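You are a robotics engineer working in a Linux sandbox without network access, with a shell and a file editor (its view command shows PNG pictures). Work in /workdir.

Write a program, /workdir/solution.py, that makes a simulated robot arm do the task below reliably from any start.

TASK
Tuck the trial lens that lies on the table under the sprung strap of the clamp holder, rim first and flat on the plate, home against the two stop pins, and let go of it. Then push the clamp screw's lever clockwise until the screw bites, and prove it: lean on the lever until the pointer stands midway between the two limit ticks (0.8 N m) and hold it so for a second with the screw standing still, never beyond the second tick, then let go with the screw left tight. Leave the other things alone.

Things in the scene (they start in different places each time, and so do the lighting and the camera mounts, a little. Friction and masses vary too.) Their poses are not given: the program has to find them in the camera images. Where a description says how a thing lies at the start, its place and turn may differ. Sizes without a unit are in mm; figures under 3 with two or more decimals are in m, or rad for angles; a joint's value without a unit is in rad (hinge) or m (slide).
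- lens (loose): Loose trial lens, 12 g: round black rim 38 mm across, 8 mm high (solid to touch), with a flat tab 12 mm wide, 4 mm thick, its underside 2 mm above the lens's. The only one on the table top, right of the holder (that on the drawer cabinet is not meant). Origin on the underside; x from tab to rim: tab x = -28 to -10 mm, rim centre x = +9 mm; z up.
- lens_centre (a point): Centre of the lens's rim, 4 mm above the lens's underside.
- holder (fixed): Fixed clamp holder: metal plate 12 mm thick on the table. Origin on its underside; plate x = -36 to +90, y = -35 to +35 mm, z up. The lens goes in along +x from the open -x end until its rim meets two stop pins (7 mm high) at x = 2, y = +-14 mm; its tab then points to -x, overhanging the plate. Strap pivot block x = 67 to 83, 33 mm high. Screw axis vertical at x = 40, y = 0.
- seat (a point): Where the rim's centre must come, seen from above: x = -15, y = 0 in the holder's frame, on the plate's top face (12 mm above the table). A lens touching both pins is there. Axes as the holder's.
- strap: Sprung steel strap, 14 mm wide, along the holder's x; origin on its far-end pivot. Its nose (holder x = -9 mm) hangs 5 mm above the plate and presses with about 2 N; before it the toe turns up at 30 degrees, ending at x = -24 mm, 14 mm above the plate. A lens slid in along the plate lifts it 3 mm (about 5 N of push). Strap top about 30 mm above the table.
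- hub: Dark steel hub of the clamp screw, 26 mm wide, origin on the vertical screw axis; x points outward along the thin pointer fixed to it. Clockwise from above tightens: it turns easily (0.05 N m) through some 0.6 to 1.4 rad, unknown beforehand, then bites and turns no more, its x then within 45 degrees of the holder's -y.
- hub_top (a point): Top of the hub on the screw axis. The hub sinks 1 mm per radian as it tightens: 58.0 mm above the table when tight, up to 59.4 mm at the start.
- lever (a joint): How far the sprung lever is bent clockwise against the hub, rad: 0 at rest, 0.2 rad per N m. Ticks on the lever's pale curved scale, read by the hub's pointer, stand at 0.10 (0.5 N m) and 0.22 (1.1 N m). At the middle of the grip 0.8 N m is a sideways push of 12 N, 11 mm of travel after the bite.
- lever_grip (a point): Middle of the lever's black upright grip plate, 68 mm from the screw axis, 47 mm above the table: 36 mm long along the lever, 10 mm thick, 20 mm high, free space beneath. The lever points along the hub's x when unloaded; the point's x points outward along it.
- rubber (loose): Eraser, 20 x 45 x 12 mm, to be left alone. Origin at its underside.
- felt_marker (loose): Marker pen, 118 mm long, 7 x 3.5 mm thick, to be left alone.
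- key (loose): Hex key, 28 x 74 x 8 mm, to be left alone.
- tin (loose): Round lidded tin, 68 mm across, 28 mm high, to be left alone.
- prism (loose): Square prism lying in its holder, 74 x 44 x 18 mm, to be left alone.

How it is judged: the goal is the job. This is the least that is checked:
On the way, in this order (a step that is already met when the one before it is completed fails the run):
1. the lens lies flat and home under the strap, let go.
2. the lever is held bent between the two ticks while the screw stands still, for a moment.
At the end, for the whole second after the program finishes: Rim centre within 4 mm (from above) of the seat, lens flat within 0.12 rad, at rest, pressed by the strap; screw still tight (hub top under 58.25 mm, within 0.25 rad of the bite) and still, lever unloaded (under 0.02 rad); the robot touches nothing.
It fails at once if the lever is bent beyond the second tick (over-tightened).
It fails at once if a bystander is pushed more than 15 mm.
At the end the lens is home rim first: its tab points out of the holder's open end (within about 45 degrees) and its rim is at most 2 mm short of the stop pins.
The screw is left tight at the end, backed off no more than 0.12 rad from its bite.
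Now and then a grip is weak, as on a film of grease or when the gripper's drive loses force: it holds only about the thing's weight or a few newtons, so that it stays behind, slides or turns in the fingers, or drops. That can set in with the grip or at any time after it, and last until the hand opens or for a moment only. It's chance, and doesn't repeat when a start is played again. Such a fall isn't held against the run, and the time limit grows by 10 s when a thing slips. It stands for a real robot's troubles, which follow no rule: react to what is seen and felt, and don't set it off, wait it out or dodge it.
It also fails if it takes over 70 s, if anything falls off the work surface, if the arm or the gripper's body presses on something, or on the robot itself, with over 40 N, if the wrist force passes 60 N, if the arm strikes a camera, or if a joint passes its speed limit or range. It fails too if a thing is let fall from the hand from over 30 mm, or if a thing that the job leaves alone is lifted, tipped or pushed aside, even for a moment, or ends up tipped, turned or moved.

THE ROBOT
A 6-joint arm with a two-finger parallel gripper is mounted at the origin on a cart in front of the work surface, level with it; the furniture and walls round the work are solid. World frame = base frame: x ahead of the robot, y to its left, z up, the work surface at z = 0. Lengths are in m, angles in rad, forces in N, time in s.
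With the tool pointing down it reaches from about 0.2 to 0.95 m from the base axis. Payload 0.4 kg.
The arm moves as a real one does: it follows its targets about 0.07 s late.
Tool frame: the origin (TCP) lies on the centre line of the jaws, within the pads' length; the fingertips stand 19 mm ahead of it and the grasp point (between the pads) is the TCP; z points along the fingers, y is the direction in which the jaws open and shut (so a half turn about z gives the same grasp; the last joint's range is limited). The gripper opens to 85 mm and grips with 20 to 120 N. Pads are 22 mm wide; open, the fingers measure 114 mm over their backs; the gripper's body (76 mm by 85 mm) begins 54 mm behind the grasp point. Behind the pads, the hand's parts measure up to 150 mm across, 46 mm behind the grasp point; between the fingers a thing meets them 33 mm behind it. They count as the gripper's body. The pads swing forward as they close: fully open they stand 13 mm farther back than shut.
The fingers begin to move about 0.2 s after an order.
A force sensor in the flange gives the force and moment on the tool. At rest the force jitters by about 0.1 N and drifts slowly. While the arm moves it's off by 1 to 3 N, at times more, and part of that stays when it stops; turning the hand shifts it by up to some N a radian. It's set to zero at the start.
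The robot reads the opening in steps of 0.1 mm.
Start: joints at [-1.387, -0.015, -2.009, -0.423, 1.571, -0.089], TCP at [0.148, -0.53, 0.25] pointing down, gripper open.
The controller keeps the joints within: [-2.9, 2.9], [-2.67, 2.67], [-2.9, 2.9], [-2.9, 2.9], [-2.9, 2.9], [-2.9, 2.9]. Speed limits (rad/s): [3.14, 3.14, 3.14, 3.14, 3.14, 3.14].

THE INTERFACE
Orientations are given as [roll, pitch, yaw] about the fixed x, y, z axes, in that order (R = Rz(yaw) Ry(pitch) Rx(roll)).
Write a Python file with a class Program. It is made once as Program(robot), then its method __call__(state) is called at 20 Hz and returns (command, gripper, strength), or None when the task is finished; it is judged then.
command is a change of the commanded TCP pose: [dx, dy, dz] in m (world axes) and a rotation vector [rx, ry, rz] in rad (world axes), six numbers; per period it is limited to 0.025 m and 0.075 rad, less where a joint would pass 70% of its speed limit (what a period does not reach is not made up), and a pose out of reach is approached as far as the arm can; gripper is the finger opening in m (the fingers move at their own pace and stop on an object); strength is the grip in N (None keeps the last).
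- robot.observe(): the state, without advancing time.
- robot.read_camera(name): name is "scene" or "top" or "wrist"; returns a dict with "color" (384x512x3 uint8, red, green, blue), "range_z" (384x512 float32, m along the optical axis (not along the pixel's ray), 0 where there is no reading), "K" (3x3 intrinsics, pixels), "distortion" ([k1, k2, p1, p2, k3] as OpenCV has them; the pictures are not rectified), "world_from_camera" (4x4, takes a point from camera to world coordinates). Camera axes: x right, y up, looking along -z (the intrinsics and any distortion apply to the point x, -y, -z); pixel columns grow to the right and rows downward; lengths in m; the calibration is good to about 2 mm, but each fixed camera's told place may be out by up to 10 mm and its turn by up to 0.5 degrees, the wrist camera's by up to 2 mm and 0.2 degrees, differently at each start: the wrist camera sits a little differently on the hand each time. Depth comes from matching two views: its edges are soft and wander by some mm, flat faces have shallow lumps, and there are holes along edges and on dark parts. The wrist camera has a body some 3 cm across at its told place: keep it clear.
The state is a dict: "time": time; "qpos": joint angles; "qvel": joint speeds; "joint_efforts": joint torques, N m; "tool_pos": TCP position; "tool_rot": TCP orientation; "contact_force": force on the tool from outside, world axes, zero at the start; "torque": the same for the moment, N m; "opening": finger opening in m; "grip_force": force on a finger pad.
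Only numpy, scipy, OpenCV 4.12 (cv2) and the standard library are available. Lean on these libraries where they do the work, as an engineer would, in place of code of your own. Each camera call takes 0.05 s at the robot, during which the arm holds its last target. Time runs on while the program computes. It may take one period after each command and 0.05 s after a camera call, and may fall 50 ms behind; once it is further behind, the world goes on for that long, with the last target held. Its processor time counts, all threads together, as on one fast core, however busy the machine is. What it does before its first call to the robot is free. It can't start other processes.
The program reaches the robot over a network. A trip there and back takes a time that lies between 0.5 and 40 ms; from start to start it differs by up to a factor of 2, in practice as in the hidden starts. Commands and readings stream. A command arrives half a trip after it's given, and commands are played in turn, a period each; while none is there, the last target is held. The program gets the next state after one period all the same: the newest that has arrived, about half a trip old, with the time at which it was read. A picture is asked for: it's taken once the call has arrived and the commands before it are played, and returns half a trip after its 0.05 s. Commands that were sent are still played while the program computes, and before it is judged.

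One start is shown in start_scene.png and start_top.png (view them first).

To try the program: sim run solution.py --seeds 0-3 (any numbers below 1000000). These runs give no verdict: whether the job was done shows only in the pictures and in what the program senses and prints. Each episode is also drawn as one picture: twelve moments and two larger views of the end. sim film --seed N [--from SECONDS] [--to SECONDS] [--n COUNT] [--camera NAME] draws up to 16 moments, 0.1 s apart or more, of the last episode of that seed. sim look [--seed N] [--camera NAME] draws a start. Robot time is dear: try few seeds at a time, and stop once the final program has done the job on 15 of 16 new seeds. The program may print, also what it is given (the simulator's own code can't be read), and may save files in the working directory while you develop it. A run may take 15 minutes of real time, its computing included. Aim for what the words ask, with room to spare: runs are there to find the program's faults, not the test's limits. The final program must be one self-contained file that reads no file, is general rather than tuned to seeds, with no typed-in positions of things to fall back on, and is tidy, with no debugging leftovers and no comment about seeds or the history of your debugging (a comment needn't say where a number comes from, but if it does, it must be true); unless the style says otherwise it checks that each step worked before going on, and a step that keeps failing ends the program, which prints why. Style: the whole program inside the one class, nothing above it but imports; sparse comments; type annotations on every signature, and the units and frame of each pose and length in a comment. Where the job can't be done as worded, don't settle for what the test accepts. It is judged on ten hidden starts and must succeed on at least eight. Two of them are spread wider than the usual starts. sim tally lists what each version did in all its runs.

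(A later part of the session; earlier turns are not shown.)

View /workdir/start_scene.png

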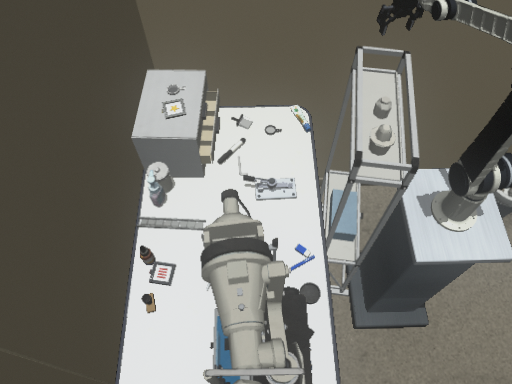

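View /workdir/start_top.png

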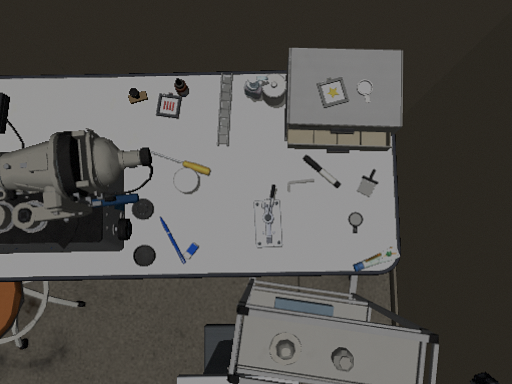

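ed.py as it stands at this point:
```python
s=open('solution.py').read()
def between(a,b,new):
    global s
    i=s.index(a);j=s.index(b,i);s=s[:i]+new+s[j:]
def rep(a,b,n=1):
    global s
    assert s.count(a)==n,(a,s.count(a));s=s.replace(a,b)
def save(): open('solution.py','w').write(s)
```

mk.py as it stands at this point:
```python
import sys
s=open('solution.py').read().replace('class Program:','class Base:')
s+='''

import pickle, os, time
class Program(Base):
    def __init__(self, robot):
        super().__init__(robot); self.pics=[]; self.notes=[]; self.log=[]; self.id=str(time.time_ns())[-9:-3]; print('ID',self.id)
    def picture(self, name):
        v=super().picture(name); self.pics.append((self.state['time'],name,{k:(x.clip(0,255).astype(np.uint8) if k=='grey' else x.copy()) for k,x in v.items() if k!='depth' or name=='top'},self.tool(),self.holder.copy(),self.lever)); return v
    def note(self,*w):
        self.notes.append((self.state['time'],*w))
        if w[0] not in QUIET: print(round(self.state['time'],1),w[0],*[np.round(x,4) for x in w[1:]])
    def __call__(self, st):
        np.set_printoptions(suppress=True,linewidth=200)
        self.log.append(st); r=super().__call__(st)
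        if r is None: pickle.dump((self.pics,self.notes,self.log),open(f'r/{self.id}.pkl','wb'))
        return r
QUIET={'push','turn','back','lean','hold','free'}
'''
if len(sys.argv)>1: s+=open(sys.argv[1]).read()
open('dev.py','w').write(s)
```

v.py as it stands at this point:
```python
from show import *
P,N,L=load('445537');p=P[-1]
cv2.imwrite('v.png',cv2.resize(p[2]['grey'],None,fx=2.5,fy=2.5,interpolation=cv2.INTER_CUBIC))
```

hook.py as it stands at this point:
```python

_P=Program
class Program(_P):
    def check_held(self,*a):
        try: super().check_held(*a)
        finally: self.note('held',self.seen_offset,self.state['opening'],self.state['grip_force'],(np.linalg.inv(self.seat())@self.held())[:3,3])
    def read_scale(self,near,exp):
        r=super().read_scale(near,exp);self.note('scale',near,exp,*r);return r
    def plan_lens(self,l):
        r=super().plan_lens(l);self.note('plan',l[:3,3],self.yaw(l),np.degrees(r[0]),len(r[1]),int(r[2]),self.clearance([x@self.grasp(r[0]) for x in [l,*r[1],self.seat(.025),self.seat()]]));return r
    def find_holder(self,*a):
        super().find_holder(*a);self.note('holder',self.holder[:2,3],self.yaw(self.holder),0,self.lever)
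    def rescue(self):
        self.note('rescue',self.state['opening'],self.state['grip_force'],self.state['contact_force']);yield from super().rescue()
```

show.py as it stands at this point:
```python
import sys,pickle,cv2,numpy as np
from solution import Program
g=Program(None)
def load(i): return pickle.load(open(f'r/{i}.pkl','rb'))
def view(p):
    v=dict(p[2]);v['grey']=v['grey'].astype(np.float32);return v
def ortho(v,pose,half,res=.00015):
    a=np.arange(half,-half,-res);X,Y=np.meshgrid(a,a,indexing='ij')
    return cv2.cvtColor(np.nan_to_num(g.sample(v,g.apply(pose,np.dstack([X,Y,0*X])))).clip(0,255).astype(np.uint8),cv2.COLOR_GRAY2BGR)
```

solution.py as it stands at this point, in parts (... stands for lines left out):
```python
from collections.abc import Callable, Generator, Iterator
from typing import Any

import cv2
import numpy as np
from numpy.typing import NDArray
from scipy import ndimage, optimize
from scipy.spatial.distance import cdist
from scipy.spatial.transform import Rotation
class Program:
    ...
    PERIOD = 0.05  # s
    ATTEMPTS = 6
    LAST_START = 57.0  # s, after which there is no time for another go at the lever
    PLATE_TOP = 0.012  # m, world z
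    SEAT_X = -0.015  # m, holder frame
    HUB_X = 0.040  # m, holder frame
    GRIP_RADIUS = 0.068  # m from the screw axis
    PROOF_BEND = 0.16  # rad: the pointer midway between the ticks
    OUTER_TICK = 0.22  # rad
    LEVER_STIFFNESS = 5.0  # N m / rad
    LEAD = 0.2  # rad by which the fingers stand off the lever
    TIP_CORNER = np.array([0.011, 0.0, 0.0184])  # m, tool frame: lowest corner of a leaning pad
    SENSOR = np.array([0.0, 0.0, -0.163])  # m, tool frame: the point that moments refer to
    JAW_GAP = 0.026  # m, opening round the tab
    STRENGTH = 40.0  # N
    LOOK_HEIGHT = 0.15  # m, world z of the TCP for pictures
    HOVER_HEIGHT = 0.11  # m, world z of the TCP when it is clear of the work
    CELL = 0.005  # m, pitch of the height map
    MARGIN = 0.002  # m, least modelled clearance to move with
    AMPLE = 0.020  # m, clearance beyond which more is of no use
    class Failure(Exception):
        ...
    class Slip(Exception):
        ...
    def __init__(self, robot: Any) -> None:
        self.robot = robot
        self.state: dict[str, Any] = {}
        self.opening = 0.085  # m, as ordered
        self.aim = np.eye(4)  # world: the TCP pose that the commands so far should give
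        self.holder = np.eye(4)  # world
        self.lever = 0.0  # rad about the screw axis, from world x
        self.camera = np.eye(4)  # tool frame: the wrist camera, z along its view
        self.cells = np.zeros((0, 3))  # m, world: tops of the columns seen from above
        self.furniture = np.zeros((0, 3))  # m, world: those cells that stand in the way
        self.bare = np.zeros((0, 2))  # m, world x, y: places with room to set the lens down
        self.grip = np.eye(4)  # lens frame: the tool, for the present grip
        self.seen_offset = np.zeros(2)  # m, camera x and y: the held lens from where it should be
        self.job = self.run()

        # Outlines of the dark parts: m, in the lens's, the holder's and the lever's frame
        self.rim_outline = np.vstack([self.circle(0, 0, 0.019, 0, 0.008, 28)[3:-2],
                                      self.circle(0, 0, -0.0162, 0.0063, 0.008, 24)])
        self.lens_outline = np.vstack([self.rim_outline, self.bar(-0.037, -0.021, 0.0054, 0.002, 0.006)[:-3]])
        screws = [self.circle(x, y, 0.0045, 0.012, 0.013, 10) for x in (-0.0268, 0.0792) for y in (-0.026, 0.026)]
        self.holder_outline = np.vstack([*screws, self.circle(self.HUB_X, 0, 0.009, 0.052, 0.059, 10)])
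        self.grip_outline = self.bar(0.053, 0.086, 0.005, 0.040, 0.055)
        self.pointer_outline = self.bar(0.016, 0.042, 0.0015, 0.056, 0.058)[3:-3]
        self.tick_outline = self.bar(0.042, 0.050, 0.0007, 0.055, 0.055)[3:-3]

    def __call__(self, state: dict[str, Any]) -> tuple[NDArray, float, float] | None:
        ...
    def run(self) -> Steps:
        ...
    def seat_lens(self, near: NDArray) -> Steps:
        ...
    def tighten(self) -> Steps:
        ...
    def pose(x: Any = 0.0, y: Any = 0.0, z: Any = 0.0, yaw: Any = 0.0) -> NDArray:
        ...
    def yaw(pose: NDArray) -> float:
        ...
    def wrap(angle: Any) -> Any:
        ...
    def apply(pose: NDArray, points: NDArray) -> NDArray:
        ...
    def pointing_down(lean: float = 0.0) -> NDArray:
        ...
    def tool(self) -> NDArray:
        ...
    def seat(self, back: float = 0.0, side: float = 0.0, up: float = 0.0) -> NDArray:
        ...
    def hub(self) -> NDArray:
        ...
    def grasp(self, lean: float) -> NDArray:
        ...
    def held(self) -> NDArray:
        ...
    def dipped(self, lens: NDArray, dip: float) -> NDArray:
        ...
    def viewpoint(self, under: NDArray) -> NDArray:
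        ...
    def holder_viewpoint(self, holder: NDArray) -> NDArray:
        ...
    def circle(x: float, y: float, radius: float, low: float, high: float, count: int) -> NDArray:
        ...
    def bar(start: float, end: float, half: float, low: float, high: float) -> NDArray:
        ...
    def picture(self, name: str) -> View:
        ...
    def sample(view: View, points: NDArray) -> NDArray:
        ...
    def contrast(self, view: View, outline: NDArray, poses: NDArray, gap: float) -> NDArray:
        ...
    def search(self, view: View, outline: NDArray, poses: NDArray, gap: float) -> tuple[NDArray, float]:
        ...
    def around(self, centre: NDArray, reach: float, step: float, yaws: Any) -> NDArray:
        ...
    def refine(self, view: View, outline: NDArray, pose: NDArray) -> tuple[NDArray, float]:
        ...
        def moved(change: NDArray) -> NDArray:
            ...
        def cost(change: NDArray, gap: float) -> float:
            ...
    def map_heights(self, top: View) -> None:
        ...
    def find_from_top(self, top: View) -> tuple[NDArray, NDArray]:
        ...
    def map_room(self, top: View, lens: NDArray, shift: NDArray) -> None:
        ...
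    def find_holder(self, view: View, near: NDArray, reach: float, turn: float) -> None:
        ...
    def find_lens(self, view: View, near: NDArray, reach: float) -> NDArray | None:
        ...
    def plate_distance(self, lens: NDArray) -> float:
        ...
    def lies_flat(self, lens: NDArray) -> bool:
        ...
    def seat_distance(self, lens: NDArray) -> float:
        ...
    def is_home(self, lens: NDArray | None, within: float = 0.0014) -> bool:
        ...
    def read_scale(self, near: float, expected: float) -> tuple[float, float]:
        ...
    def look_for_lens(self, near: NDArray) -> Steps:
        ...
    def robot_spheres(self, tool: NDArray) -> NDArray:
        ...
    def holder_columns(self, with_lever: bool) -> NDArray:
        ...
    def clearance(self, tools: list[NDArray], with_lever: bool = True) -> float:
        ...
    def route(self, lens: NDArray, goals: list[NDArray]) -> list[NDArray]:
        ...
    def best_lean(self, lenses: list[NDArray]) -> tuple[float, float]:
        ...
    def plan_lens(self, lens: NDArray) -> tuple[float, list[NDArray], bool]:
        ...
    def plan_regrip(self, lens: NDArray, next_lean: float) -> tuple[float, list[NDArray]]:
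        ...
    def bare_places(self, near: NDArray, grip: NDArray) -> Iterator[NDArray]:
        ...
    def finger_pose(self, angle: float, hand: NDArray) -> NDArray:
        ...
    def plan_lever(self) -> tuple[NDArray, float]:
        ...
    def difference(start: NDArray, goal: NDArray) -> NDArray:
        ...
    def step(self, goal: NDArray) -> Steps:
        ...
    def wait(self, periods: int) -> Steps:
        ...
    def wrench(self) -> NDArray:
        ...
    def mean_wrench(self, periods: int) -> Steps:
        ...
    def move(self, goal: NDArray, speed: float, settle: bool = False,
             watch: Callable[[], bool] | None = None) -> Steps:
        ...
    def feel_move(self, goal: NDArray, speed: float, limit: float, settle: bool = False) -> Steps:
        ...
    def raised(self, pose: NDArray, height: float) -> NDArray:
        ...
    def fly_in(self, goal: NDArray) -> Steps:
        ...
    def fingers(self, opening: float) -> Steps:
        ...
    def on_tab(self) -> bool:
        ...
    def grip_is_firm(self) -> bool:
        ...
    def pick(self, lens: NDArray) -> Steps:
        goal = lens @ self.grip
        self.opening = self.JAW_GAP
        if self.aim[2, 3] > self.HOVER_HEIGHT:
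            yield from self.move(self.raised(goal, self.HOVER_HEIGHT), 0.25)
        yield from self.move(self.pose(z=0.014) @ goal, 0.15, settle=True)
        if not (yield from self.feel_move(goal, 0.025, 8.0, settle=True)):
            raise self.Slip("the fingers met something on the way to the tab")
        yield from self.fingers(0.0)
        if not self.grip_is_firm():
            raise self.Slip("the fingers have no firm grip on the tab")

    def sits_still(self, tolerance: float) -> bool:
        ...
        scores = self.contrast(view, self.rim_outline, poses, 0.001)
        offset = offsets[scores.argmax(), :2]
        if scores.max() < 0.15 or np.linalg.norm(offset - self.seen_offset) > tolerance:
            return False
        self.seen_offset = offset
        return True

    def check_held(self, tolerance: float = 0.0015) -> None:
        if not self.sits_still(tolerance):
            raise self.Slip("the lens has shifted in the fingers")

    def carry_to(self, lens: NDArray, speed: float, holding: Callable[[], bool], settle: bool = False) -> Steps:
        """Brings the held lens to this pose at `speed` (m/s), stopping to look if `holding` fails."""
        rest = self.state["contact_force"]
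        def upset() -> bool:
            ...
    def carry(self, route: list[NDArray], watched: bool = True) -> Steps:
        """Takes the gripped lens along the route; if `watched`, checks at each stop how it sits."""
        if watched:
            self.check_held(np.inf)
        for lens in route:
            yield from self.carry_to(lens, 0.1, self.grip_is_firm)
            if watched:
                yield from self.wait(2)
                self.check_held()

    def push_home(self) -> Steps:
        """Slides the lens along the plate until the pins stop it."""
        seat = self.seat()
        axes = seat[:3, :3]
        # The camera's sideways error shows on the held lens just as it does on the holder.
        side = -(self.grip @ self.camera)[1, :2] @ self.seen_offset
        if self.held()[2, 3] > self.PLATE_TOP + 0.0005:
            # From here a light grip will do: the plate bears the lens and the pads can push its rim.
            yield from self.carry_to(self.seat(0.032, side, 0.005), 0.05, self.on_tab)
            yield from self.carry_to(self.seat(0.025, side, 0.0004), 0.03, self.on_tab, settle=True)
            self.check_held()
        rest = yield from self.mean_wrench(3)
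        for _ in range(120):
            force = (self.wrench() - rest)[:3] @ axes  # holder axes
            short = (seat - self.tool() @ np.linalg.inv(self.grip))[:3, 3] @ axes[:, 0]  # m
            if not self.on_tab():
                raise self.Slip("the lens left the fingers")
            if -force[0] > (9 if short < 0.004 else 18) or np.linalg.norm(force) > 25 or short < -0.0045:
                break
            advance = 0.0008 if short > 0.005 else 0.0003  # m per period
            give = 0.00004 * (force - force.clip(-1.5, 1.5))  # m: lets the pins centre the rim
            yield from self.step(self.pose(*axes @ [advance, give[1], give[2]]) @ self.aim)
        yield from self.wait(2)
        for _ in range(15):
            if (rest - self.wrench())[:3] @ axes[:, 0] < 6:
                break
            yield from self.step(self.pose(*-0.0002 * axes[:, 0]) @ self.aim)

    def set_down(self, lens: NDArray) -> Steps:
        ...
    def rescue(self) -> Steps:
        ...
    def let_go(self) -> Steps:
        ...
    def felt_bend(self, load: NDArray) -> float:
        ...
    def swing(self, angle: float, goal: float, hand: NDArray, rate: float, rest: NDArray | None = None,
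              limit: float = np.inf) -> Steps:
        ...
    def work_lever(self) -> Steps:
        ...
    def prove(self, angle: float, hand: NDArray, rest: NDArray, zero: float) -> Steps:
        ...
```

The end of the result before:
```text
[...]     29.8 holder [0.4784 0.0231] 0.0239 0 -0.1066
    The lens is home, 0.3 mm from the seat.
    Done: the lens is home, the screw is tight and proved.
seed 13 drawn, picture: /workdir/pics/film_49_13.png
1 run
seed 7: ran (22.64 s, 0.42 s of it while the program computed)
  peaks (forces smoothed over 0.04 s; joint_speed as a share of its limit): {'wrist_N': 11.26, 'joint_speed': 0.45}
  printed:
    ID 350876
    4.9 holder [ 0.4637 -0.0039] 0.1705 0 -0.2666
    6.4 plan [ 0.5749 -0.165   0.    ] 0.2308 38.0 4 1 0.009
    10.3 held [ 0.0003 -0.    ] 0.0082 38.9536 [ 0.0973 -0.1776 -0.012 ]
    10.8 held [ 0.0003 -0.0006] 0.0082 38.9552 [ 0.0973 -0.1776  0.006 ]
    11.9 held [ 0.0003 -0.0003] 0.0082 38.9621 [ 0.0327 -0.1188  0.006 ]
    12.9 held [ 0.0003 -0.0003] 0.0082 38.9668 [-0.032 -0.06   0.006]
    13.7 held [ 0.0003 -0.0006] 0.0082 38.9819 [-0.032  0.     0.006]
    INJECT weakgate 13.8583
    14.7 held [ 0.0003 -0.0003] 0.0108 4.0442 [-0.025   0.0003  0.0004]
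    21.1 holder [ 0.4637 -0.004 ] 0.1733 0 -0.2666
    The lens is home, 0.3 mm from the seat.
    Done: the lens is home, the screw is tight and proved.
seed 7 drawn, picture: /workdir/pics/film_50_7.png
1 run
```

```bash
cd /workdir; python3 - <<'E'
from ed import *
rep('''        yield from self.fingers(0.0)
        if not self.grip_is_firm():
''','''        yield from self.fingers(0.0)
        self.sits_still(np.inf)  # the place against which later looks are compared
        if not self.grip_is_firm():
''')
rep('''        if watched:
            self.check_held(np.inf)
''','')
rep('''    def check_held(self, tolerance: float = 0.0015) -> None:
        if not self.sits_still(tolerance):''','''    def check_held(self) -> None:
        if not self.sits_still(0.0015):''')
save()
E
run(){ (cat hook.py inj.py; echo "MODE='$1'") > x_inj.py; python3 mk.py x_inj.py; sim run dev.py --seeds $2 | grep -v ' scale \| held '; }; run weakgrip 13
```

```bash
cd /workdir; sed -n 315,560p solution.py
```

```text
seed 13: ran (31.22 s, 0.83 s of it while the program computed)
  peaks (forces smoothed over 0.04 s; joint_speed as a share of its limit): {'wrist_N': 10.93, 'joint_speed': 0.46}
  printed:
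    ID 794353
    5.2 holder [0.4784 0.023 ] 0.0209 0 -0.1066
    6.7 plan [ 0.609  -0.1253  0.    ] 0.5633 36.0 5 1 0.0124
    INJECT weakgrip 10.35
    Trying again: the fingers have no firm grip on the tab.
    10.8 rescue 0.0108 3.3037 [ 6.7492 -1.0926  0.6181]
    14.6 plan [ 0.6093 -0.1257  0.    ] 0.5823 36.0 5 1 0.0124
    29.7 holder [0.4784 0.0231] 0.023 0 -0.1066
    The lens is home, 0.3 mm from the seat.
    Done: the lens is home, the screw is tight and proved.
seed 13 drawn, picture: /workdir/pics/film_51_13.png
1 run
```

```text
        self.cells = np.c_[cell * self.CELL, points[first, 2]]

    def find_from_top(self, top: View) -> tuple[NDArray, NDArray]:
        """Rough poses of the holder and of the lens's rim."""
        cells = self.cells[np.hypot(self.cells[:, 0], self.cells[:, 1]) < 0.85]
        low, tall = cells[cells[:, 2] < 0.015], cells[cells[:, 2] > 0.075]
        hubs = cells[(cells[:, 2] > 0.035) & (cells[:, 2] < 0.075)]
        hubs = hubs[cdist(hubs[:, :2], tall[:, :2]).min(1) > 0.05]
        if not len(hubs):
            raise self.Failure("nothing on the table is as high as the holder.")
        poses = self.pose(hubs[:, :1], hubs[:, 1:2], 0, np.arange(-1.2, 1.2, 0.04)) @ self.pose(-self.HUB_X)
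        holder, _ = self.search(top, self.holder_outline, poses, 0.004)
        poses = self.around(holder[:3, 3], 0.006, 0.0015, self.yaw(holder) + np.linspace(-0.09, 0.09, 7))
        holder, holder_score = self.search(top, self.holder_outline, poses, 0.003)

        low = low[low[:, 1] < holder[1, 3]]
        poses = self.pose(low[:, 0], low[:, 1])
        poses = poses[np.argsort(-self.contrast(top, self.rim_outline[::2], poses, 0.006))[:40]]
        poses = poses[:, None] @ self.around(np.zeros(3), 0.003, 0.001, 0).reshape(-1, 4, 4)
        lens, lens_score = self.search(top, self.rim_outline, poses, 0.004)
        if min(holder_score, lens_score) < 0.08:
            raise self.Failure("the top camera does not show both the holder and the lens.")
        return holder, lens

    def map_room(self, top: View, lens: NDArray, shift: NDArray) -> None:
        """Obstacles and bare places; `shift` (m, world) takes the top camera's view to the wrist's."""
        tops = self.cells
        patch = self.around(np.zeros(3), 0.005, 0.0025, 0).reshape(-1, 4, 4)[:, :3, 3]
        shades = self.sample(top, tops[:, None] * [1, 1, 0] + patch)
        plain = (abs(tops[:, 2]) < 0.009) & (shades.std(1) < 0.05 * shades.mean(1))
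        was_lens = np.linalg.norm(tops[:, :2] - lens[:2, 3], axis=1) < 0.044
        index = np.round((tops[:, :2] - tops[:, :2].min(0)) / self.CELL).astype(int) + 1
        free = np.zeros(index.max(0) + 2, bool)
        free[tuple(index.T)] = plain | (was_lens & (tops[:, 2] < 0.014))
        room = ndimage.distance_transform_edt(ndimage.binary_closing(free), self.CELL)[tuple(index.T)]
        self.cells = tops = tops + shift
        self.bare = tops[(room > 0.04) & (index % 3 == 0).all(1), :2]
        local = self.apply(np.linalg.inv(self.holder), tops)
        on_holder = (np.hypot(local[:, 0] - self.HUB_X, local[:, 1]) < 0.1) & (tops[:, 2] < 0.07)
        self.furniture = tops[(tops[:, 2] > 0.009) & ~on_holder & ~was_lens]

    def find_holder(self, view: View, near: NDArray, reach: float, turn: float) -> None:
        """Sets the holder's pose and the lever's angle, searching within `reach` (m) and `turn`."""
        poses = self.around(near[:3, 3], reach, 0.0025, self.yaw(near) + np.arange(-turn, turn + 0.01, 0.04))
        holder, _ = self.search(view, self.holder_outline, poses, 0.003)
        self.holder, score = self.refine(view, self.holder_outline, holder)
        poses = self.pose(*self.hub(), np.arange(-np.pi, np.pi, 0.005))
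        lever, lever_score = self.search(view, self.grip_outline, poses, 0.0012)
        self.lever = self.yaw(lever)
        if min(score, lever_score) < 0.08:
            raise self.Failure("the wrist camera does not show the holder and its lever.")

    def find_lens(self, view: View, near: NDArray, reach: float) -> NDArray | None:
        """Pose of the lens, on the table or the plate, within `reach` (m) of the world point `near`."""
        found = []
        for height in (0.0, self.PLATE_TOP):
            centre = np.array([near[0], near[1], height])
            rim, _ = self.search(view, self.rim_outline, self.around(centre, reach, 0.002, 0), 0.003)
            poses = self.around(rim[:3, 3], 0.001, 0.001, np.arange(-np.pi, np.pi, 0.06))
            found.append(self.refine(view, self.lens_outline, self.search(view, self.lens_outline, poses, 0.0015)[0]))
        lens, score = found[int(self.plate_distance(found[1][0] @ self.pose(-0.003)) < 0)]
        return lens if score > 0.14 else None

    def plate_distance(self, lens: NDArray) -> float:
        """m from the rim's centre to the plate's outline, negative over the plate."""
        beyond = abs((np.linalg.inv(self.holder) @ lens)[:2, 3] - [0.027, 0]) - [0.063, 0.035]
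        return float(np.linalg.norm(beyond.clip(0)) + min(beyond.max(), 0))

    def lies_flat(self, lens: NDArray) -> bool:
        """False for a lens that is propped on the plate's edge."""
        return lens[2, 3] > 0 or self.plate_distance(lens) > 0.018

    def seat_distance(self, lens: NDArray) -> float:
        """m from the rim's centre to the seat."""
        return float(np.linalg.norm(lens[:3, 3] - self.seat()[:3, 3]))

    def is_home(self, lens: NDArray | None, within: float = 0.0014) -> bool:
        """within: m from the seat."""
        return (lens is not None and self.seat_distance(lens) < within
                and abs(self.wrap(self.yaw(lens) - self.yaw(self.holder))) < 0.6)

    def read_scale(self, near: float, expected: float) -> tuple[float, float]:
        """The pointer's angle from world x and its reading (rad), each sought near the value given.

        Both are NaN if the scale cannot be made out.
        """
        view, hub = self.picture("wrist"), self.hub()
        pointer, pointer_score = self.search(
            view, self.pointer_outline, self.pose(*hub, near + np.arange(-0.2, 0.2, 0.002)), 0.0009)
        readings = expected + np.arange(-0.04, 0.04, 0.001)
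        scores = self.contrast(view, self.tick_outline, pointer @ self.pose(yaw=self.OUTER_TICK - readings), 0.0007)
        if pointer_score < 0.08 or scores.max() < 0.15:
            return np.nan, np.nan
        return self.yaw(pointer), float(readings[scores.argmax()])

    def look_for_lens(self, near: NDArray) -> Steps:
        """Returns the pose of the lens that lies about the world point `near` (m)."""
        for reach in (0.04, 0.11, 0.02):
            at_holder = np.linalg.norm(near[:2] - self.seat()[:2, 3]) < 0.04
            above = self.viewpoint(self.pose(near[0], near[1], 0, self.yaw(self.holder)) @ self.pose(0.045))
            yield from self.move(self.holder_viewpoint(self.holder) if at_holder else above, 0.25, settle=True)
            view = self.picture("wrist")
            if at_holder:
                self.find_holder(view, self.holder, 0.004, 0.02)
            lens = self.find_lens(view, near, reach)
            if lens is not None:
                if np.linalg.norm(lens[:2, 3] - near[:2]) < 0.04:
                    return lens
                near = lens[:3, 3]
        raise self.Failure("the lens is nowhere to be seen.")

    # ---- Planning ----

    def robot_spheres(self, tool: NDArray) -> NDArray:
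        """Rows of x, y, z (world) and radius (m) that cover the hand, the wrist and the forearm."""
        # m, tool frame: camera, body, finger links, flange
        hand = [(*self.camera[:3, 3], 0.021)]
        hand += [(x, y, z, 0.018) for x in (-0.014, 0, 0.014) for y in (-0.025, 0, 0.025) for z in (-0.072, -0.09)]
        hand += [(0, side * y, z, 0.017) for side in (-1, 1)
                 for y, z in ((0.018, -0.04), (0.04, -0.04), (0.052, -0.064))]
        hand += [(0, 0, z, 0.04) for z in np.arange(-0.11, -0.23, -0.025)]
        hand = np.array(hand)
        hand[:, :3] = self.apply(tool, hand[:, :3])

        # m: the arm's shoulder height and links, and the wrist's offset from the plane of the arm
        shoulder, upper, fore, link, flange, offset = 0.2116, 0.408, 0.4254, 0.1661, 0.1947, 0.049
        wrist = tool[:3, 3] - flange * tool[:3, 2]
        bearing = np.arctan2(wrist[1], wrist[0]) - np.arcsin(offset / np.hypot(wrist[0], wrist[1]))
        out, left, up = self.pose(yaw=bearing)[:3, :3].T
        along = np.cross(tool[:3, 2], left)
        knuckle = wrist - link * along / np.linalg.norm(along)
        span = complex(knuckle @ out, knuckle[2] - shoulder)
        rise = np.arccos(np.clip((upper**2 + abs(span)**2 - fore**2) / (2 * upper * abs(span)), -1, 1))
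        elbow = upper * np.cos(np.angle(span) + rise) * out + (shoulder + upper * np.sin(np.angle(span) + rise)) * up
        root = knuckle - offset * left
        arm = np.vstack([np.linspace(wrist, knuckle, 6), np.linspace(knuckle, root - 0.015 * left, 4),
                         np.linspace(root, (root + elbow) / 2, 12)])
        return np.vstack([hand, np.c_[arm, np.full(len(arm), 0.033)]])

    def holder_columns(self, with_lever: bool) -> NDArray:
        """m, world: top points of the hub and, if asked, of the lever."""
        parts = [self.circle(0, 0, 0.009, 0, 0.059, 16), self.circle(0, 0, 0.013, 0, 0.052, 16)]
        if with_lever:
            parts.append(self.bar(0.010, 0.088, 0.005, 0, 0.057))
        return self.apply(self.pose(*self.hub(), self.lever), np.vstack(parts)[:, [0, 1, 5]])

    def clearance(self, tools: list[NDArray], with_lever: bool = True) -> float:
        """Least gap (m), up to AMPLE, between the robot at these tool poses and what stands about."""
        least = self.AMPLE
        for tool in tools:
            spheres = self.robot_spheres(tool)
            for tops in (self.furniture, self.holder_columns(with_lever)):
                tops = tops[((tops[:, :2] > spheres[:, :2].min(0) - 0.06)
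                             & (tops[:, :2] < spheres[:, :2].max(0) + 0.06)).all(1)]
                above = (spheres[:, 2:3] - tops[:, 2]).clip(0)
                gaps = np.sqrt(cdist(spheres[:, :2], tops[:, :2], "sqeuclidean") + above**2) - spheres[:, 3:]
                least = min(least, gaps.min(initial=least))
        return float(least)

    def route(self, lens: NDArray, goals: list[NDArray]) -> list[NDArray]:
        """Lens poses in short hops over the goals, as low as the things underneath allow."""
        corners = np.array([[*pose[:2, 3], self.yaw(pose)] for pose in [lens, *goals]])
        stops = [corners[:1]]
        for start, end in zip(corners, corners[1:]):
            hops = int(np.linalg.norm((end - start)[:2]) / 0.09) + 1
            stops.append(np.linspace(start, end, hops + 1)[1:])
        stops = np.vstack(stops)
        track = np.linspace(stops[:-1, :2], stops[1:, :2], 6).reshape(-1, 2)
        things = self.furniture[self.furniture[:, 2] < 0.04]
        under = things[cdist(things[:, :2], track).min(1, initial=1) < 0.045, 2]
        height = max(under.max(initial=0) + 0.009, self.PLATE_TOP + 0.006)
        return list(self.pose(stops[:, 0], stops[:, 1], height, stops[:, 2]))

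    def best_lean(self, lenses: list[NDArray]) -> tuple[float, float]:
        """The hand's lean with most room for holding the lens at all these poses, and that room (m).

        Upright, the forearm comes down on furniture before the table; leaning too far, the hand
        meets the hub or the camera meets what stands behind.
        """
        leans = sorted(np.radians(np.arange(0, 47, 2)), key=lambda lean: abs(lean - 0.4))
        rooms = []
        for lean in leans:
            rooms.append(self.clearance([lens @ self.grasp(lean) for lens in lenses]))
            if rooms[-1] >= self.AMPLE:
                break
        return float(leans[np.argmax(rooms)]), max(rooms)

    def plan_lens(self, lens: NDArray) -> tuple[float, list[NDArray], bool]:
        """The lean, the lens poses to pass through, and whether they lead into the holder."""
        local = np.linalg.inv(self.seat()) @ lens
        entry = [self.seat(0.032, up=0.005), self.seat(0.025), self.seat(-0.002)]
        if lens[2, 3] > 0:
            in_line = abs(local[1, 3]) < 0.0025 and abs(self.yaw(local)) < 0.3
            route = [] if in_line else [self.seat(0.033, local[1, 3], 0.001) @ self.pose(yaw=self.yaw(local))]
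            lean, room = self.best_lean([lens, *route, *entry])
            if room < self.MARGIN:
                raise self.Failure("there is no room for the arm to take the lens on the plate.")
            return lean, route, True

        gate = [self.seat(0.032)]
        if abs(local[1, 3]) > 0.075 and local[0, 3] > -0.032:
            gate.insert(0, self.seat(0.032, np.sign(local[1, 3]) * 0.06))
        route = self.route(lens, gate)
        lean, room = self.best_lean([lens, *route, *entry])
        entry_lean, entry_room = self.best_lean(entry)
        if self.lies_flat(lens) and room > np.clip(entry_room - 0.002, self.MARGIN, 0.008):
            return lean, route, True

        if entry_room < self.MARGIN:
            raise self.Failure("there is no room for the arm to bring the lens to the holder.")
        return *self.plan_regrip(lens, entry_lean), False

    def plan_regrip(self, lens: NDArray, next_lean: float) -> tuple[float, list[NDArray]]:
        """The lean and the lens poses that move the lens to a place where a grip at `next_lean` fits.

        The hand may lean further on the way; the lens is then set down on its rim's front edge.
        """
        lean, room = self.best_lean([lens])
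        needed = np.clip(room - 0.001, self.MARGIN, 0.011)
        for place in self.bare_places(self.pose(*lens[:3, 3], self.yaw(self.holder)), self.grasp(next_lean)):
            stops = self.route(lens, [place])
            for dip in (0.0, 0.2, 0.35):
                route = [*map(self.dipped, stops, np.linspace(0, dip, len(stops))), self.dipped(place, dip)]
                if min(room, self.clearance([stop @ self.grasp(lean) for stop in route])) > needed:
                    return lean, route
        raise self.Failure("there is no room for the arm to move the lens to a better place.")

    def bare_places(self, near: NDArray, grip: NDArray) -> Iterator[NDArray]:
        """Lens poses on bare table, nearest the pose `near` first, with room for this grip."""
        places = self.pose(*self.bare.T, 0, self.yaw(near))
        for place in places[np.argsort(np.linalg.norm(self.bare - near[:2, 3], axis=1))[:300]]:
            beside = (np.linalg.inv(self.holder) @ place)[:2, 3]
            if (beside[0] < -0.06 or beside[1] < -0.08) and self.clearance([place @ grip]) > 0.015:
                yield place

    def finger_pose(self, angle: float, hand: NDArray) -> NDArray:
        """Tool pose, turned like `hand`, with the shut fingertips against a lever that stands at `angle`."""
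        lever = self.pose(*self.hub(), angle)
        behind = lever[:3, 1] @ hand[:3, :3]
        half_thickness = abs(behind[:2]) @ [0.011, 0.0075]  # m, of the shut fingertips, along the push
        tips = self.apply(lever, np.array([self.GRIP_RADIUS, 0.005 + half_thickness, 0.047]))
        return self.pose(*tips) @ hand @ self.pose(z=-0.012)

    def plan_lever(self) -> tuple[NDArray, float]:
        """A hand orientation to push with, camera towards the scale, and the last angle it may go to."""
        last = max(self.lever - 1.45, self.yaw(self.holder) - 0.75 * np.pi) - 0.3
```

```bash
cd /workdir; cat > v.py <<'E'
from show import *
P,N,L=load('794353');g.grip=g.grasp(np.radians(36));g.camera=np.linalg.inv(P[1][3])@P[1][2]['pose']
o=[]
for p in P[4:6]+P[7:8]:
    g.picture=lambda n:view(p);print(p[0],g.sits_still(np.inf),g.seen_offset);o.append(cv2.resize(p[2]['grey'][130:290,210:370],(512,512),interpolation=2))
cv2.imwrite('v.png',np.hstack(o))
for s in L:
    if 10.3<s['time']<12.2: print(round(s['time'],2),np.round(s['tool_pos']*1000,1),s['opening'],round(s['grip_force'],1))
E
python3 v.py
```

View /workdir/v.png

```text
10.85 True [ 0.0012 -0.0003]
11.5333 True [ 0.0006 -0.0003]
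18.6583 True [ 9.00000000e-04 -1.73472348e-18]
10.35 [ 587.6 -138.3   21.9] 0.026000000000000002 0.0
10.4 [ 587.6 -138.3   21.9] 0.026000000000000002 0.0
10.45 [ 587.6 -138.3   21.8] 0.026000000000000002 0.0
10.5 [ 587.6 -138.3   21.8] 0.026000000000000002 0.0
10.55 [ 587.6 -138.3   21.8] 0.026000000000000002 0.0
10.6 [ 587.6 -138.3   21.8] 0.024625 0.0
10.65 [ 587.6 -138.3   21.8] 0.017625000000000002 0.0
10.7 [ 587.6 -138.3   21.8] 0.011375 0.0
10.75 [ 587.6 -138.3   21.8] 0.010750000000000001 3.2
10.8 [ 587.6 -138.3   21.8] 0.010750000000000001 3.3
10.85 [ 587.6 -138.3   21.8] 0.010750000000000001 3.3
10.98 [ 587.6 -138.3   21.8] 0.010750000000000001 3.3
11.03 [ 587.6 -138.3   21.8] 0.010750000000000001 3.3
11.08 [ 587.6 -138.3   21.8] 0.010750000000000001 3.3
11.13 [ 587.6 -138.3   21.8] 0.010750000000000001 3.3
11.18 [ 587.6 -138.3   21.8] 0.010750000000000001 3.3
11.23 [ 587.6 -138.3   21.8] 0.010750000000000001 3.3
11.28 [ 587.6 -138.4   21.9] 0.012125 0.0
11.33 [ 587.7 -138.4   21.9] 0.019125 0.0
11.38 [ 587.8 -138.4   22. ] 0.025375 0.0
11.43 [ 587.9 -138.4   22.1] 0.026000000000000002 0.0
11.48 [ 588.  -138.4   22.1] 0.026000000000000002 0.0
11.53 [ 588.  -138.4   22.1] 0.026000000000000002 0.0
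11.67 [ 588.1 -138.4   22.2] 0.026000000000000002 0.0
11.72 [ 588.1 -138.4   22.2] 0.026000000000000002 0.0
11.77 [ 588.  -138.4   22.2] 0.026000000000000002 0.0
11.82 [ 588.  -138.4   22.2] 0.026000000000000002 0.0
11.87 [ 588.  -138.4   22.2] 0.026000000000000002 0.0
11.92 [ 588.  -138.4   22.2] 0.026000000000000002 0.0
11.97 [ 588.  -138.4   22.1] 0.026000000000000002 0.0
12.02 [ 588.  -138.4   22.2] 0.026000000000000002 0.0
12.07 [ 588.  -138.4   22.2] 0.026000000000000002 0.0
12.12 [ 587.9 -138.4   22.1] 0.026000000000000002 0.0
12.17 [ 587.4 -138.3   22.3] 0.026000000000000002 0.0
```

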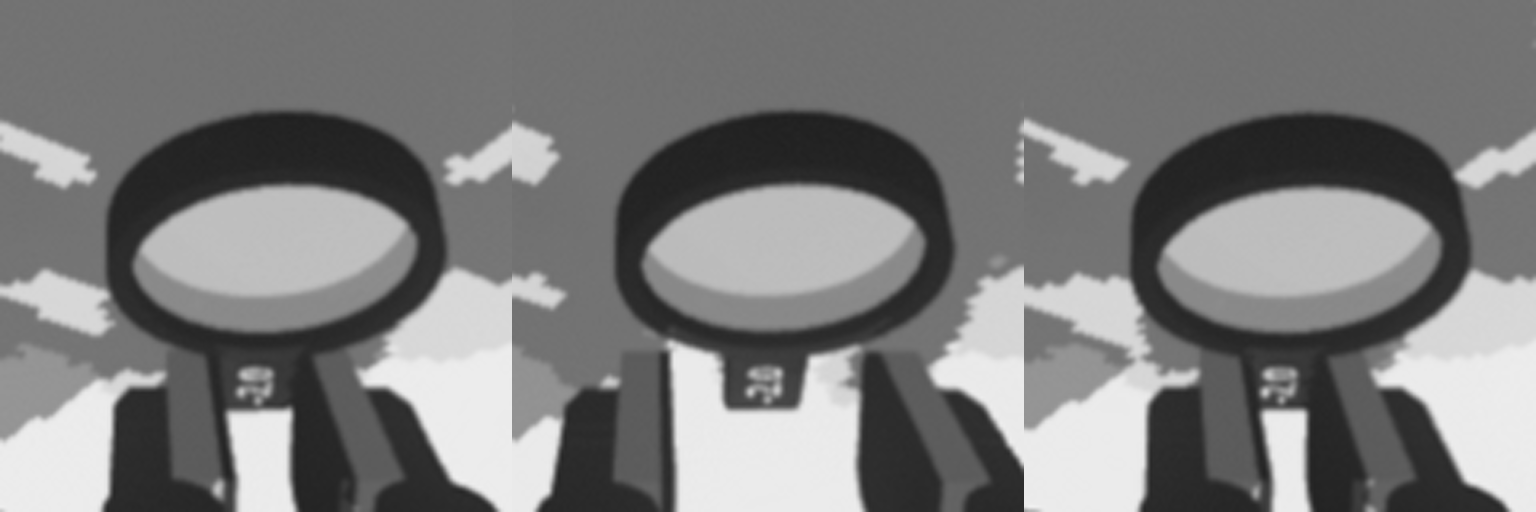

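```bash
cd /workdir; sed -i 's/;yield from super().rescue()/;return (yield from super().rescue())/' hook.py
run(){ (cat hook.py inj.py; echo "MODE='$1'") > x_inj.py; python3 mk.py x_inj.py; sim run dev.py --seeds $2 | grep -v ' scale \| held '; }; run weakcarry 13
```

```text
seed 13: ran (27.43 s, 0.57 s of it while the program computed)
  peaks (forces smoothed over 0.04 s; joint_speed as a share of its limit): {'wrist_N': 10.75, 'joint_speed': 0.46}
  printed:
    ID 844069
    5.2 holder [0.4784 0.023 ] 0.0208 0 -0.1066
    6.7 plan [ 0.609  -0.1253  0.    ] 0.5624 36.0 5 1 0.0124
    INJECT weakcarry 12.475
    Trying again: the grip gave way or the lens met something.
    12.9 rescue 0.0108 4.0419 [ 5.5108 -2.8487  0.6876]
    14.2 plan [ 0.5019 -0.067   0.    ] 0.2139 36.0 3 1 0.0124
    26.0 holder [0.4784 0.0232] 0.0198 0 -0.1066
    The lens is home, 0.4 mm from the seat.
    Done: the lens is home, the screw is tight and proved.
seed 13 drawn, picture: /workdir/pics/film_52_13.png
1 run
```

```bash
cd /workdir; md5sum solution.py; sim run solution.py --seeds 200-207 | grep -v drawn
```

```text
f415f2341b60a2b94da8aefb4ff7a8f1  solution.py
seed 200: ran (45.52 s, 0.82 s of it while the program computed)
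  peaks (forces smoothed over 0.04 s; joint_speed as a share of its limit): {'wrist_N': 15.31, 'joint_speed': 0.44}
  printed:
    The lens is home, 0.7 mm from the seat.
    Held the lever at 0.79 N m, read from the scale.
    Done: the lens is home, the screw is tight and proved.
seed 201: ran (39.69 s, 0.42 s of it while the program computed)
  peaks (forces smoothed over 0.04 s; joint_speed as a share of its limit): {'wrist_N': 15.53, 'joint_speed': 0.42}
  printed:
    The lens is home, 0.8 mm from the seat.
    Held the lever at 0.77 N m, read from the scale.
    Done: the lens is home, the screw is tight and proved.
seed 202: ran (39.73 s, 0.38 s of it while the program computed)
  peaks (forces smoothed over 0.04 s; joint_speed as a share of its limit): {'wrist_N': 18.68, 'joint_speed': 0.44}
  printed:
    The lens is home, 0.6 mm from the seat.
    Held the lever at 0.79 N m, read from the scale.
    Done: the lens is home, the screw is tight and proved.
seed 203: ran (43.43 s, 0.63 s of it while the program computed)
  peaks (forces smoothed over 0.04 s; joint_speed as a share of its limit): {'wrist_N': 15.48, 'joint_speed': 0.44}
  printed:
    The lens is home, 0.6 mm from the seat.
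    Held the lever at 0.79 N m, read from the scale.
    Done: the lens is home, the screw is tight and proved.
seed 204: ran (54.68 s, 2.1 s of it while the program computed)
  peaks (forces smoothed over 0.04 s; joint_speed as a share of its limit): {'wrist_N': 2.13, 'joint_speed': 0.49}
  printed:
    Stopped: the lens would not go home.
seed 205: ran (45.09 s, 0.97 s of it while the program computed)
  peaks (forces smoothed over 0.04 s; joint_speed as a share of its limit): {'wrist_N': 14.51, 'joint_speed': 0.43}
  printed:
    The lens is home, 0.2 mm from the seat.
    Held the lever at 0.79 N m, read from the scale.
    Done: the lens is home, the screw is tight and proved.
seed 206: ran (50.93 s, 0.7 s of it while the program computed)
  peaks (forces smoothed over 0.04 s; joint_speed as a share of its limit): {'wrist_N': 15.71, 'joint_speed': 0.47}
  printed:
    The lens is home, 0.1 mm from the seat.
    Held the lever at 0.78 N m, read from the scale.
    The screw is not proved tight yet: going to the lever again.
    Held the lever at 0.79 N m, read from the scale.
    Done: the lens is home, the screw is tight and proved.
seed 207: ran (36.45 s, 0.81 s of it while the program computed)
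  peaks (forces smoothed over 0.04 s; joint_speed as a share of its limit): {'wrist_N': 15.46, 'joint_speed': 0.43}
  printed:
    The lens is home, 0.4 mm from the seat.
    Held the lever at 0.77 N m, read from the scale.
    Done: the lens is home, the screw is tight and proved.
8 run
```

```bash
cd /workdir; (cat hook.py; cat <<'E'
    def pick(self,l):
        pickle.dump((self.holder,self.lever,self.furniture,self.bare,self.camera,l),open('d/plan.pkl','wb'))
        raise self.Failure('probe')
E
) > x_inj.py; python3 mk.py x_inj.py; sim run dev.py --seeds 204; python3 mk.py hook.py; sim run dev.py --seeds 206 | grep -v ' held '
cat > v.py <<'E'
from show import *
np.set_printoptions(suppress=True,linewidth=200,precision=1)
g.holder,g.lever,g.furniture,g.bare,g.camera,l=pickle.load(open('d/plan.pkl','rb'))
R=[l,*g.route(l,[g.seat(.032,-.06),g.seat(.032)]),g.seat(0.032, up=0.005), g.seat(0.025), g.seat(-0.002)]
for a in range(32,47,2): print(a,np.array([g.clearance([x@g.grasp(np.radians(a))])*1000 for x in R]))
E
python3 v.py
```

```text
seed 204: ran (7.92 s, 0.57 s of it while the program computed)
  peaks (forces smoothed over 0.04 s; joint_speed as a share of its limit): {'wrist_N': 1.62, 'joint_speed': 0.34}
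  printed:
    ID 454416
    4.9 holder [ 0.465 -0.055] -0.1648 0 -1.1966
    6.3 plan [ 0.6348 -0.1192  0.    ] -0.0292 22.0 4 0 -0.0287
    Stopped: probe
seed 204 drawn, picture: /workdir/pics/film_61_204.png
1 run
seed 206: ran (50.83 s, 0.59 s of it while the program computed)
  peaks (forces smoothed over 0.04 s; joint_speed as a share of its limit): {'wrist_N': 15.92, 'joint_speed': 0.47}
  printed:
    ID 841266
    4.7 holder [ 0.5426 -0.1573] -0.2254 0 -0.9916
    6.2 plan [ 0.4972 -0.248   0.    ] 0.5372 32.0 3 1 0.0106
    20.0 holder [ 0.5426 -0.1574] -0.2271 0 -0.9916
    The lens is home, 0.2 mm from the seat.
    24.5 scale -0.8916 0.0 -1.0316 -0.019
    29.0 scale -1.6936 0.0 -1.7756 -0.031
    30.2 scale -1.7015 0.0768 -1.7895 0.0648
    31.2 scale -1.7313 0.1094 -1.7973 0.1134
    31.7 scale -1.7387 0.124 -1.7967 0.131
    32.1 scale -1.7365 0.1327 -1.8005 0.1267
    32.5 scale -1.7354 0.1275 -1.7994 0.1275
    32.9 scale -1.7373 0.1261 -1.7993 0.1281
    Held the lever at 0.80 N m, read from the scale.
    37.9 holder [ 0.5425 -0.1573] -0.2271 0 -1.6816
    The screw is not proved tight yet: going to the lever again.
    41.0 scale -1.5816 0.0 -1.7016 0.004
    42.6 scale -1.6852 0.1183 -1.7272 0.0943
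    43.6 scale -1.7104 0.1423 -1.7324 0.1513
    44.1 scale -1.7258 0.153 -1.7338 0.154
    44.6 scale -1.721 0.1679 -1.737 0.1609
    45.0 scale -1.7216 0.1605 -1.7376 0.1605
    45.3 scale -1.7236 0.159 -1.7356 0.163
    45.7 scale -1.7201 0.1656 -1.7361 0.1616
    Held the lever at 0.79 N m, read from the scale.
    49.4 holder [ 0.5424 -0.1575] -0.2287 0 -1.6816
    Done: the lens is home, the screw is tight and proved.
seed 206 drawn, picture: /workdir/pics/film_62_206.png
1 run
32 [ 8.8 13.5  5.9  2.8 -6.5 -3.8 -4.8 -6.1 14.1]
34 [ 2.1  7.3  6.2  1.4 -2.4  1.1  0.2  0.7 14.1]
36 [-4.   0.1  6.6 -0.   3.4  7.1  6.4  8.1 11.4]
38 [-9.5 -6.8  7.1 -1.4  9.8 13.8 13.2 15.3  8.6]
40 [-14.6 -13.3   7.6  -2.8  10.9  13.8  13.   13.    5.9]
42 [-19.1 -18.8   8.1  -4.3   6.1  10.8  10.1  11.3   3.1]
44 [-22.6 -22.6   8.6  -5.8   1.4   8.3   7.6  10.1   0.4]
46 [-24.8 -24.8   9.2  -7.2  -3.6   6.3   5.7   8.9  -2.4]
```

```bash
cd /workdir; python3 - <<'E'
from ed import *
import ed
rep('''        self.holder_outline = np.vstack([*screws, self.circle(self.HUB_X, 0, 0.009, 0.052, 0.059, 10)])
''','''        self.holder_outline = np.vstack([*screws, self.circle(self.HUB_X, 0, 0.009, 0.052, 0.059, 10)])
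        self.cap_outline = self.circle(0, 0, 0.0088, 0.051, 0.058, 24)
''')
rep('''        view, hub = self.picture("wrist"), self.hub()
        pointer, pointer_score = self.search(
            view, self.pointer_outline, self.pose(*hub, near + np.arange(-0.2, 0.2, 0.002)), 0.0009)
''','''        view = self.picture("wrist")
        cap, _ = self.search(view, self.cap_outline, self.around(self.hub(), 0.005, 0.0002, 0), 0.0008)
        pointer, pointer_score = self.search(
            view, self.pointer_outline, cap @ self.pose(yaw=near + np.arange(-0.2, 0.2, 0.002)), 0.0009)
''')
between('        local = self.apply(np.linalg.inv(self.holder), tops)','    def find_holder','''        from_plate = self.apply(np.linalg.inv(self.holder @ self.pose(0.027)), tops)[:, :2]
        from_lever = self.apply(np.linalg.inv(self.pose(*self.hub(), self.lever) @ self.pose(0.045)), tops)[:, :2]
        on_holder = (abs(from_plate) < [0.078, 0.05]).all(1) | (abs(from_lever) < [0.06, 0.025]).all(1)
        self.furniture = tops[(tops[:, 2] > 0.009) & ~on_holder & ~was_lens]

''')
between('    def clearance(','    def route(','''    def clearance(self, tools: Iterable[NDArray], with_lever: bool = True, floor: float = 0.0) -> float:
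        """Least gap (m), up to AMPLE, between the robot at these tool poses and what stands about.

        Gives up as soon as the gap is under `floor` (m).
        """
        least, holder = self.AMPLE, self.holder_columns(with_lever)
        for tool in tools:
            body = self.robot_spheres(tool)
            fingers = np.c_[self.apply(tool, np.array([[0, 0, 0.005], [0, 0, -0.018]])), [0.016, 0.022]]
            for spheres, tops in ((body, self.furniture), (np.vstack([body, fingers]), holder)):
                tops = tops[((tops[:, :2] > spheres[:, :2].min(0) - 0.06)
                             & (tops[:, :2] < spheres[:, :2].max(0) + 0.06)).all(1)]
                above = (spheres[:, 2:3] - tops[:, 2]).clip(0)
                gaps = np.sqrt(cdist(spheres[:, :2], tops[:, :2], "sqeuclidean") + above**2) - spheres[:, 3:]
                least = min(least, gaps.min(initial=least))
            if least < floor:
                break
        return float(least)

''')
rep('Generator, Iterator','Generator, Iterable, Iterator')
between('    def route(','    def best_lean','''    def route(self, lens: NDArray, goals: list[NDArray], hop: float = 0.09) -> list[NDArray]:
        """Lens poses at most `hop` (m) apart over the goals, as low as the things underneath allow."""
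        corners = np.array([[*pose[:2, 3], self.yaw(pose)] for pose in [lens, *goals]])
        stops = [corners[:1]]
        for start, end in zip(corners, corners[1:]):
            stops.append(np.linspace(start, end, int(np.linalg.norm((end - start)[:2]) / hop) + 2)[1:])
        stops = np.vstack(stops)
        track = np.linspace(corners[:-1, :2], corners[1:, :2], 20).reshape(-1, 2)
        things = self.furniture[self.furniture[:, 2] < 0.04]
        under = things[cdist(things[:, :2], track).min(1, initial=1) < 0.045, 2]
        height = max(under.max(initial=0) + 0.009, self.PLATE_TOP + 0.006)
        return list(self.pose(stops[:, 0], stops[:, 1], height, stops[:, 2]))

    def ways_in(self, lens: NDArray) -> Iterator[list[NDArray]]:
        """Goals that lead the lens to the holder's open end: close by the plate, then wide of the lever."""
        ahead, left = (np.linalg.inv(self.seat()) @ lens)[:2, 3]
        mouth = self.seat(self.MOUTH)
        if ahead < -self.MOUTH:
            yield [mouth]
            return
        for back, wide in ((self.MOUTH, 0.06), (0.02, 0.15)):  # m from the seat
            step_out = [self.seat(-ahead, np.sign(left) * wide)] if abs(left) < wide else []
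            yield [*step_out, self.seat(back, np.sign(left) * wide), mouth]

''')
rep('''    HUB_X = ''','''    MOUTH = 0.032  # m before the seat, where the rim is clear of the strap's toe
    HUB_X = ''')
rep('''            rooms.append(self.clearance([lens @ self.grasp(lean) for lens in lenses]))
''','''            rooms.append(self.clearance(lenses @ self.grasp(lean), floor=max(rooms, default=0.0)))
''')
between('    def plan_lens','    def bare_places','''    def plan_lens(self, lens: NDArray) -> tuple[float, list[NDArray], bool]:
        """The lean, the lens poses to pass through, and whether they lead into the holder."""
        entry = [self.seat(-0.002), self.seat(0.025), self.seat(self.MOUTH, up=0.005)]
        if lens[2, 3] > 0:
            local = np.linalg.inv(self.seat()) @ lens
            in_line = abs(local[1, 3]) < 0.0025 and abs(self.yaw(local)) < 0.3
            route = [] if in_line else [self.seat(self.MOUTH, local[1, 3], 0.001) @ self.pose(yaw=self.yaw(local))]
            lean, room = self.best_lean([*entry, lens, *route])
            if room < self.MARGIN:
                raise self.Failure("there is no room for the arm to take the lens on the plate.")
            return lean, route, True

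        entry_lean, entry_room = self.best_lean([*entry, self.seat(self.MOUTH, -0.03, 0.006)])
        if entry_room < self.MARGIN:
            raise self.Failure("there is no room for the arm to bring the lens to the holder.")
        needed = np.clip(entry_room - 0.004, self.MARGIN, 0.006)
        for goals in self.ways_in(lens) if self.lies_flat(lens) else []:
            lean, room = self.best_lean([*entry, lens, *self.route(lens, goals, 0.02)])
            if room >= needed:
                return lean, self.route(lens, goals), True
        return *self.plan_regrip(lens, self.grasp(entry_lean), min(needed + 0.002, entry_room)), False

    def plan_regrip(self, lens: NDArray, next_grip: NDArray, next_room: float) -> tuple[float, list[NDArray]]:
        """The lean and the lens poses that move the lens to where `next_grip` can take it to the holder.

        next_room is the clearance (m) wanted on that second leg. On the first the hand may lean further
        as it goes; the lens is then set down on its rim's front edge.
        """
        lean, room = self.best_lean([lens])
        needed = np.clip(room - 0.002, self.MARGIN, 0.008)
        for place in self.bare_places(self.pose(*lens[:3, 3], self.yaw(self.holder)), next_grip):
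            if all(self.clearance(self.route(place, goals, 0.02) @ next_grip, floor=next_room) < next_room
                   for goals in self.ways_in(place)):
                continue
            for dip in (0.0, 0.2, 0.35):
                fine, coarse = ([*map(self.dipped, stops, np.linspace(0, dip, len(stops))), self.dipped(place, dip)]
                                for stops in (self.route(lens, [place], 0.02), self.route(lens, [place])))
                if min(room, self.clearance(fine @ self.grasp(lean), floor=needed)) >= needed:
                    return lean, coarse
        raise self.Failure("there is no room for the arm to move the lens to a better place.")

''')
rep('self.seat(0.032, side, 0.005)','self.seat(self.MOUTH, side, 0.005)')
rep('self.clearance([place @ grip]) > 0.015','self.clearance([place @ grip]) > 0.012')
save()
E
awk 'length>120' solution.py
cat > v.py <<'E'
from show import *
import glob,time
np.set_printoptions(suppress=True,linewidth=200,precision=3)
g.holder,g.lever,g.furniture,g.bare,g.camera,l=pickle.load(open('d/plan.pkl','rb'))
for k in range(3):
    t=time.process_time();a,r,f=g.plan_lens(l);print(np.degrees(a),f,np.array([x[:3,3] for x in r]).tolist(),time.process_time()-t)
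    if f: break
    l=g.pose(*r[-1][:2,3],0,g.yaw(r[-1]))
for f in sorted(glob.glob('r/*.pkl')):
    P,N,L=pickle.load(open(f,'rb'));S=[n for n in N if n[1]=='scale'];H=[n for n in N if n[1]=='holder']
    if not S: continue
    out=[]
    for n in S[1:9]:
        p=min(P,key=lambda p:abs(p[0]-n[0]));g.picture=lambda _:view(p);g.holder=p[4]
        old=(n[3],n[6],n[5]) if len(n)>6 else (n[4],n[5],n[3])
        z=[x for x in (out[0][1],S[1][6] if len(n)>6 else S[1][5])] if out else [0,0]
        r=g.read_scale(n[2],0 if old[2]==0 else np.nan_to_num(old[1]-z[1],nan=.16)+np.nan_to_num(z[0]));out.append((r[0]-H[-1][5],r[1],old[0]-H[-1][5],old[1]))
    o=np.array(out);print(f,'\n ptr',o[:,0],'old',o[:,2],'\n new',o[0,1].round(3),o[1:,1]-o[0,1],'old',o[1:,3]-o[0,3])
E
sed -i 's/^g=Program(None)/g=Program(None)/' show.py; OMP_NUM_THREADS=1 python3 v.py
```

```text
22.0 False [[0.634843990871757, -0.11922744722800453, 0.018000000000000002], [0.5979165274221521, -0.16602720514090105, 0.018000000000000002], [0.5609890639725472, -0.21282696305379759, 0.018000000000000002], [0.5609890639725472, -0.21282696305379759, 0.0]] 0.379274162
38.0 True [[0.5609890639725472, -0.21282696305379759, 0.018000000000000002], [0.559347419582875, -0.22270044442461473, 0.018000000000000002], [0.48260945978289205, -0.209941374300385, 0.018000000000000002], [0.405871499982909, -0.19718230417615532, 0.018000000000000002], [0.4122539823229726, -0.12221388469715885, 0.018000000000000002], [0.4186364646630363, -0.04724546521816239, 0.018000000000000002]] 0.4371649590000001
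r/083230.pkl 
 ptr [ 0.011  0.007 -0.001 -0.005 -0.005 -0.005 -0.005 -0.007] old [ 0.001 -0.009 -0.017 -0.021 -0.023 -0.023 -0.023 -0.023] 
 new 0.014 [0.091 0.134 0.149 0.157 0.157 0.156 0.154] old [0.091 0.133 0.149 0.155 0.155 0.155 0.155]
r/219486.pkl 
 ptr [0.022 0.016 0.006 0.006 0.006 0.006 0.006] old [-0.042 -0.042 -0.05  -0.052 -0.054 -0.054 -0.054] 
 new 0.014 [0.097 0.145 0.152 0.152 0.153 0.153] old [0.102 0.15  0.155 0.153 0.153 0.153]
r/270139.pkl 
 ptr [ 0.01   0.002 -0.002 -0.004 -0.006 -0.006 -0.006] old [0.022 0.012 0.006 0.006 0.006 0.004 0.004] 
 new 0.002 [0.096 0.151 0.157 0.154 0.154 0.154] old [0.096 0.152 0.16  0.159 0.157 0.157]
r/740059.pkl 
 ptr [ 0.02   0.011  0.002 -0.002 -0.003 -0.    -0.001 -0.001] old [ 0.018  0.009 -0.       nan    nan    nan    nan    nan] 
 new 0.016 [0.09  0.141 0.166 0.165 0.157 0.157 0.156] old [0.088 0.135   nan   nan   nan   nan   nan]
r/824754.pkl 
 ptr [0.016 0.012 0.016 0.008 0.006 0.006 0.006 0.006] old [-0.04  -0.046 -0.044 -0.05  -0.05  -0.05  -0.05  -0.05 ] 
 new 0.01 [0.078 0.128 0.147 0.154 0.155 0.154 0.155] old [0.077 0.128 0.147 0.155 0.157 0.156 0.156]
r/841266.pkl 
 ptr [ 0.006 -0.002 -0.012 -0.011 -0.011 -0.012 -0.012  0.018] old [-0.094 -0.108 -0.116 -0.115 -0.119 -0.118 -0.118 -0.02 ] 
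 new 0.001 [0.101 0.145 0.163 0.164 0.162 0.163 0.017] old [0.096 0.144 0.162 0.158 0.158 0.159 0.035]
r/900950.pkl 
 ptr [0.025 0.021 0.016 0.009 0.009 0.009 0.009] old [-0.017 -0.019 -0.022 -0.023 -0.025 -0.023 -0.025] 
 new 0.017 [0.089 0.146 0.153 0.154 0.154 0.155] old [0.091 0.15  0.158 0.157 0.159 0.158]
r/906418.pkl 
 ptr [nan nan nan nan nan nan nan nan] old [0.082 0.28  0.246 0.228 0.228 0.226 0.226 0.097] 
 new nan [nan nan nan nan nan nan nan] old [ 0.161  0.133  0.158  0.158  0.156  0.156 -0.027]
```

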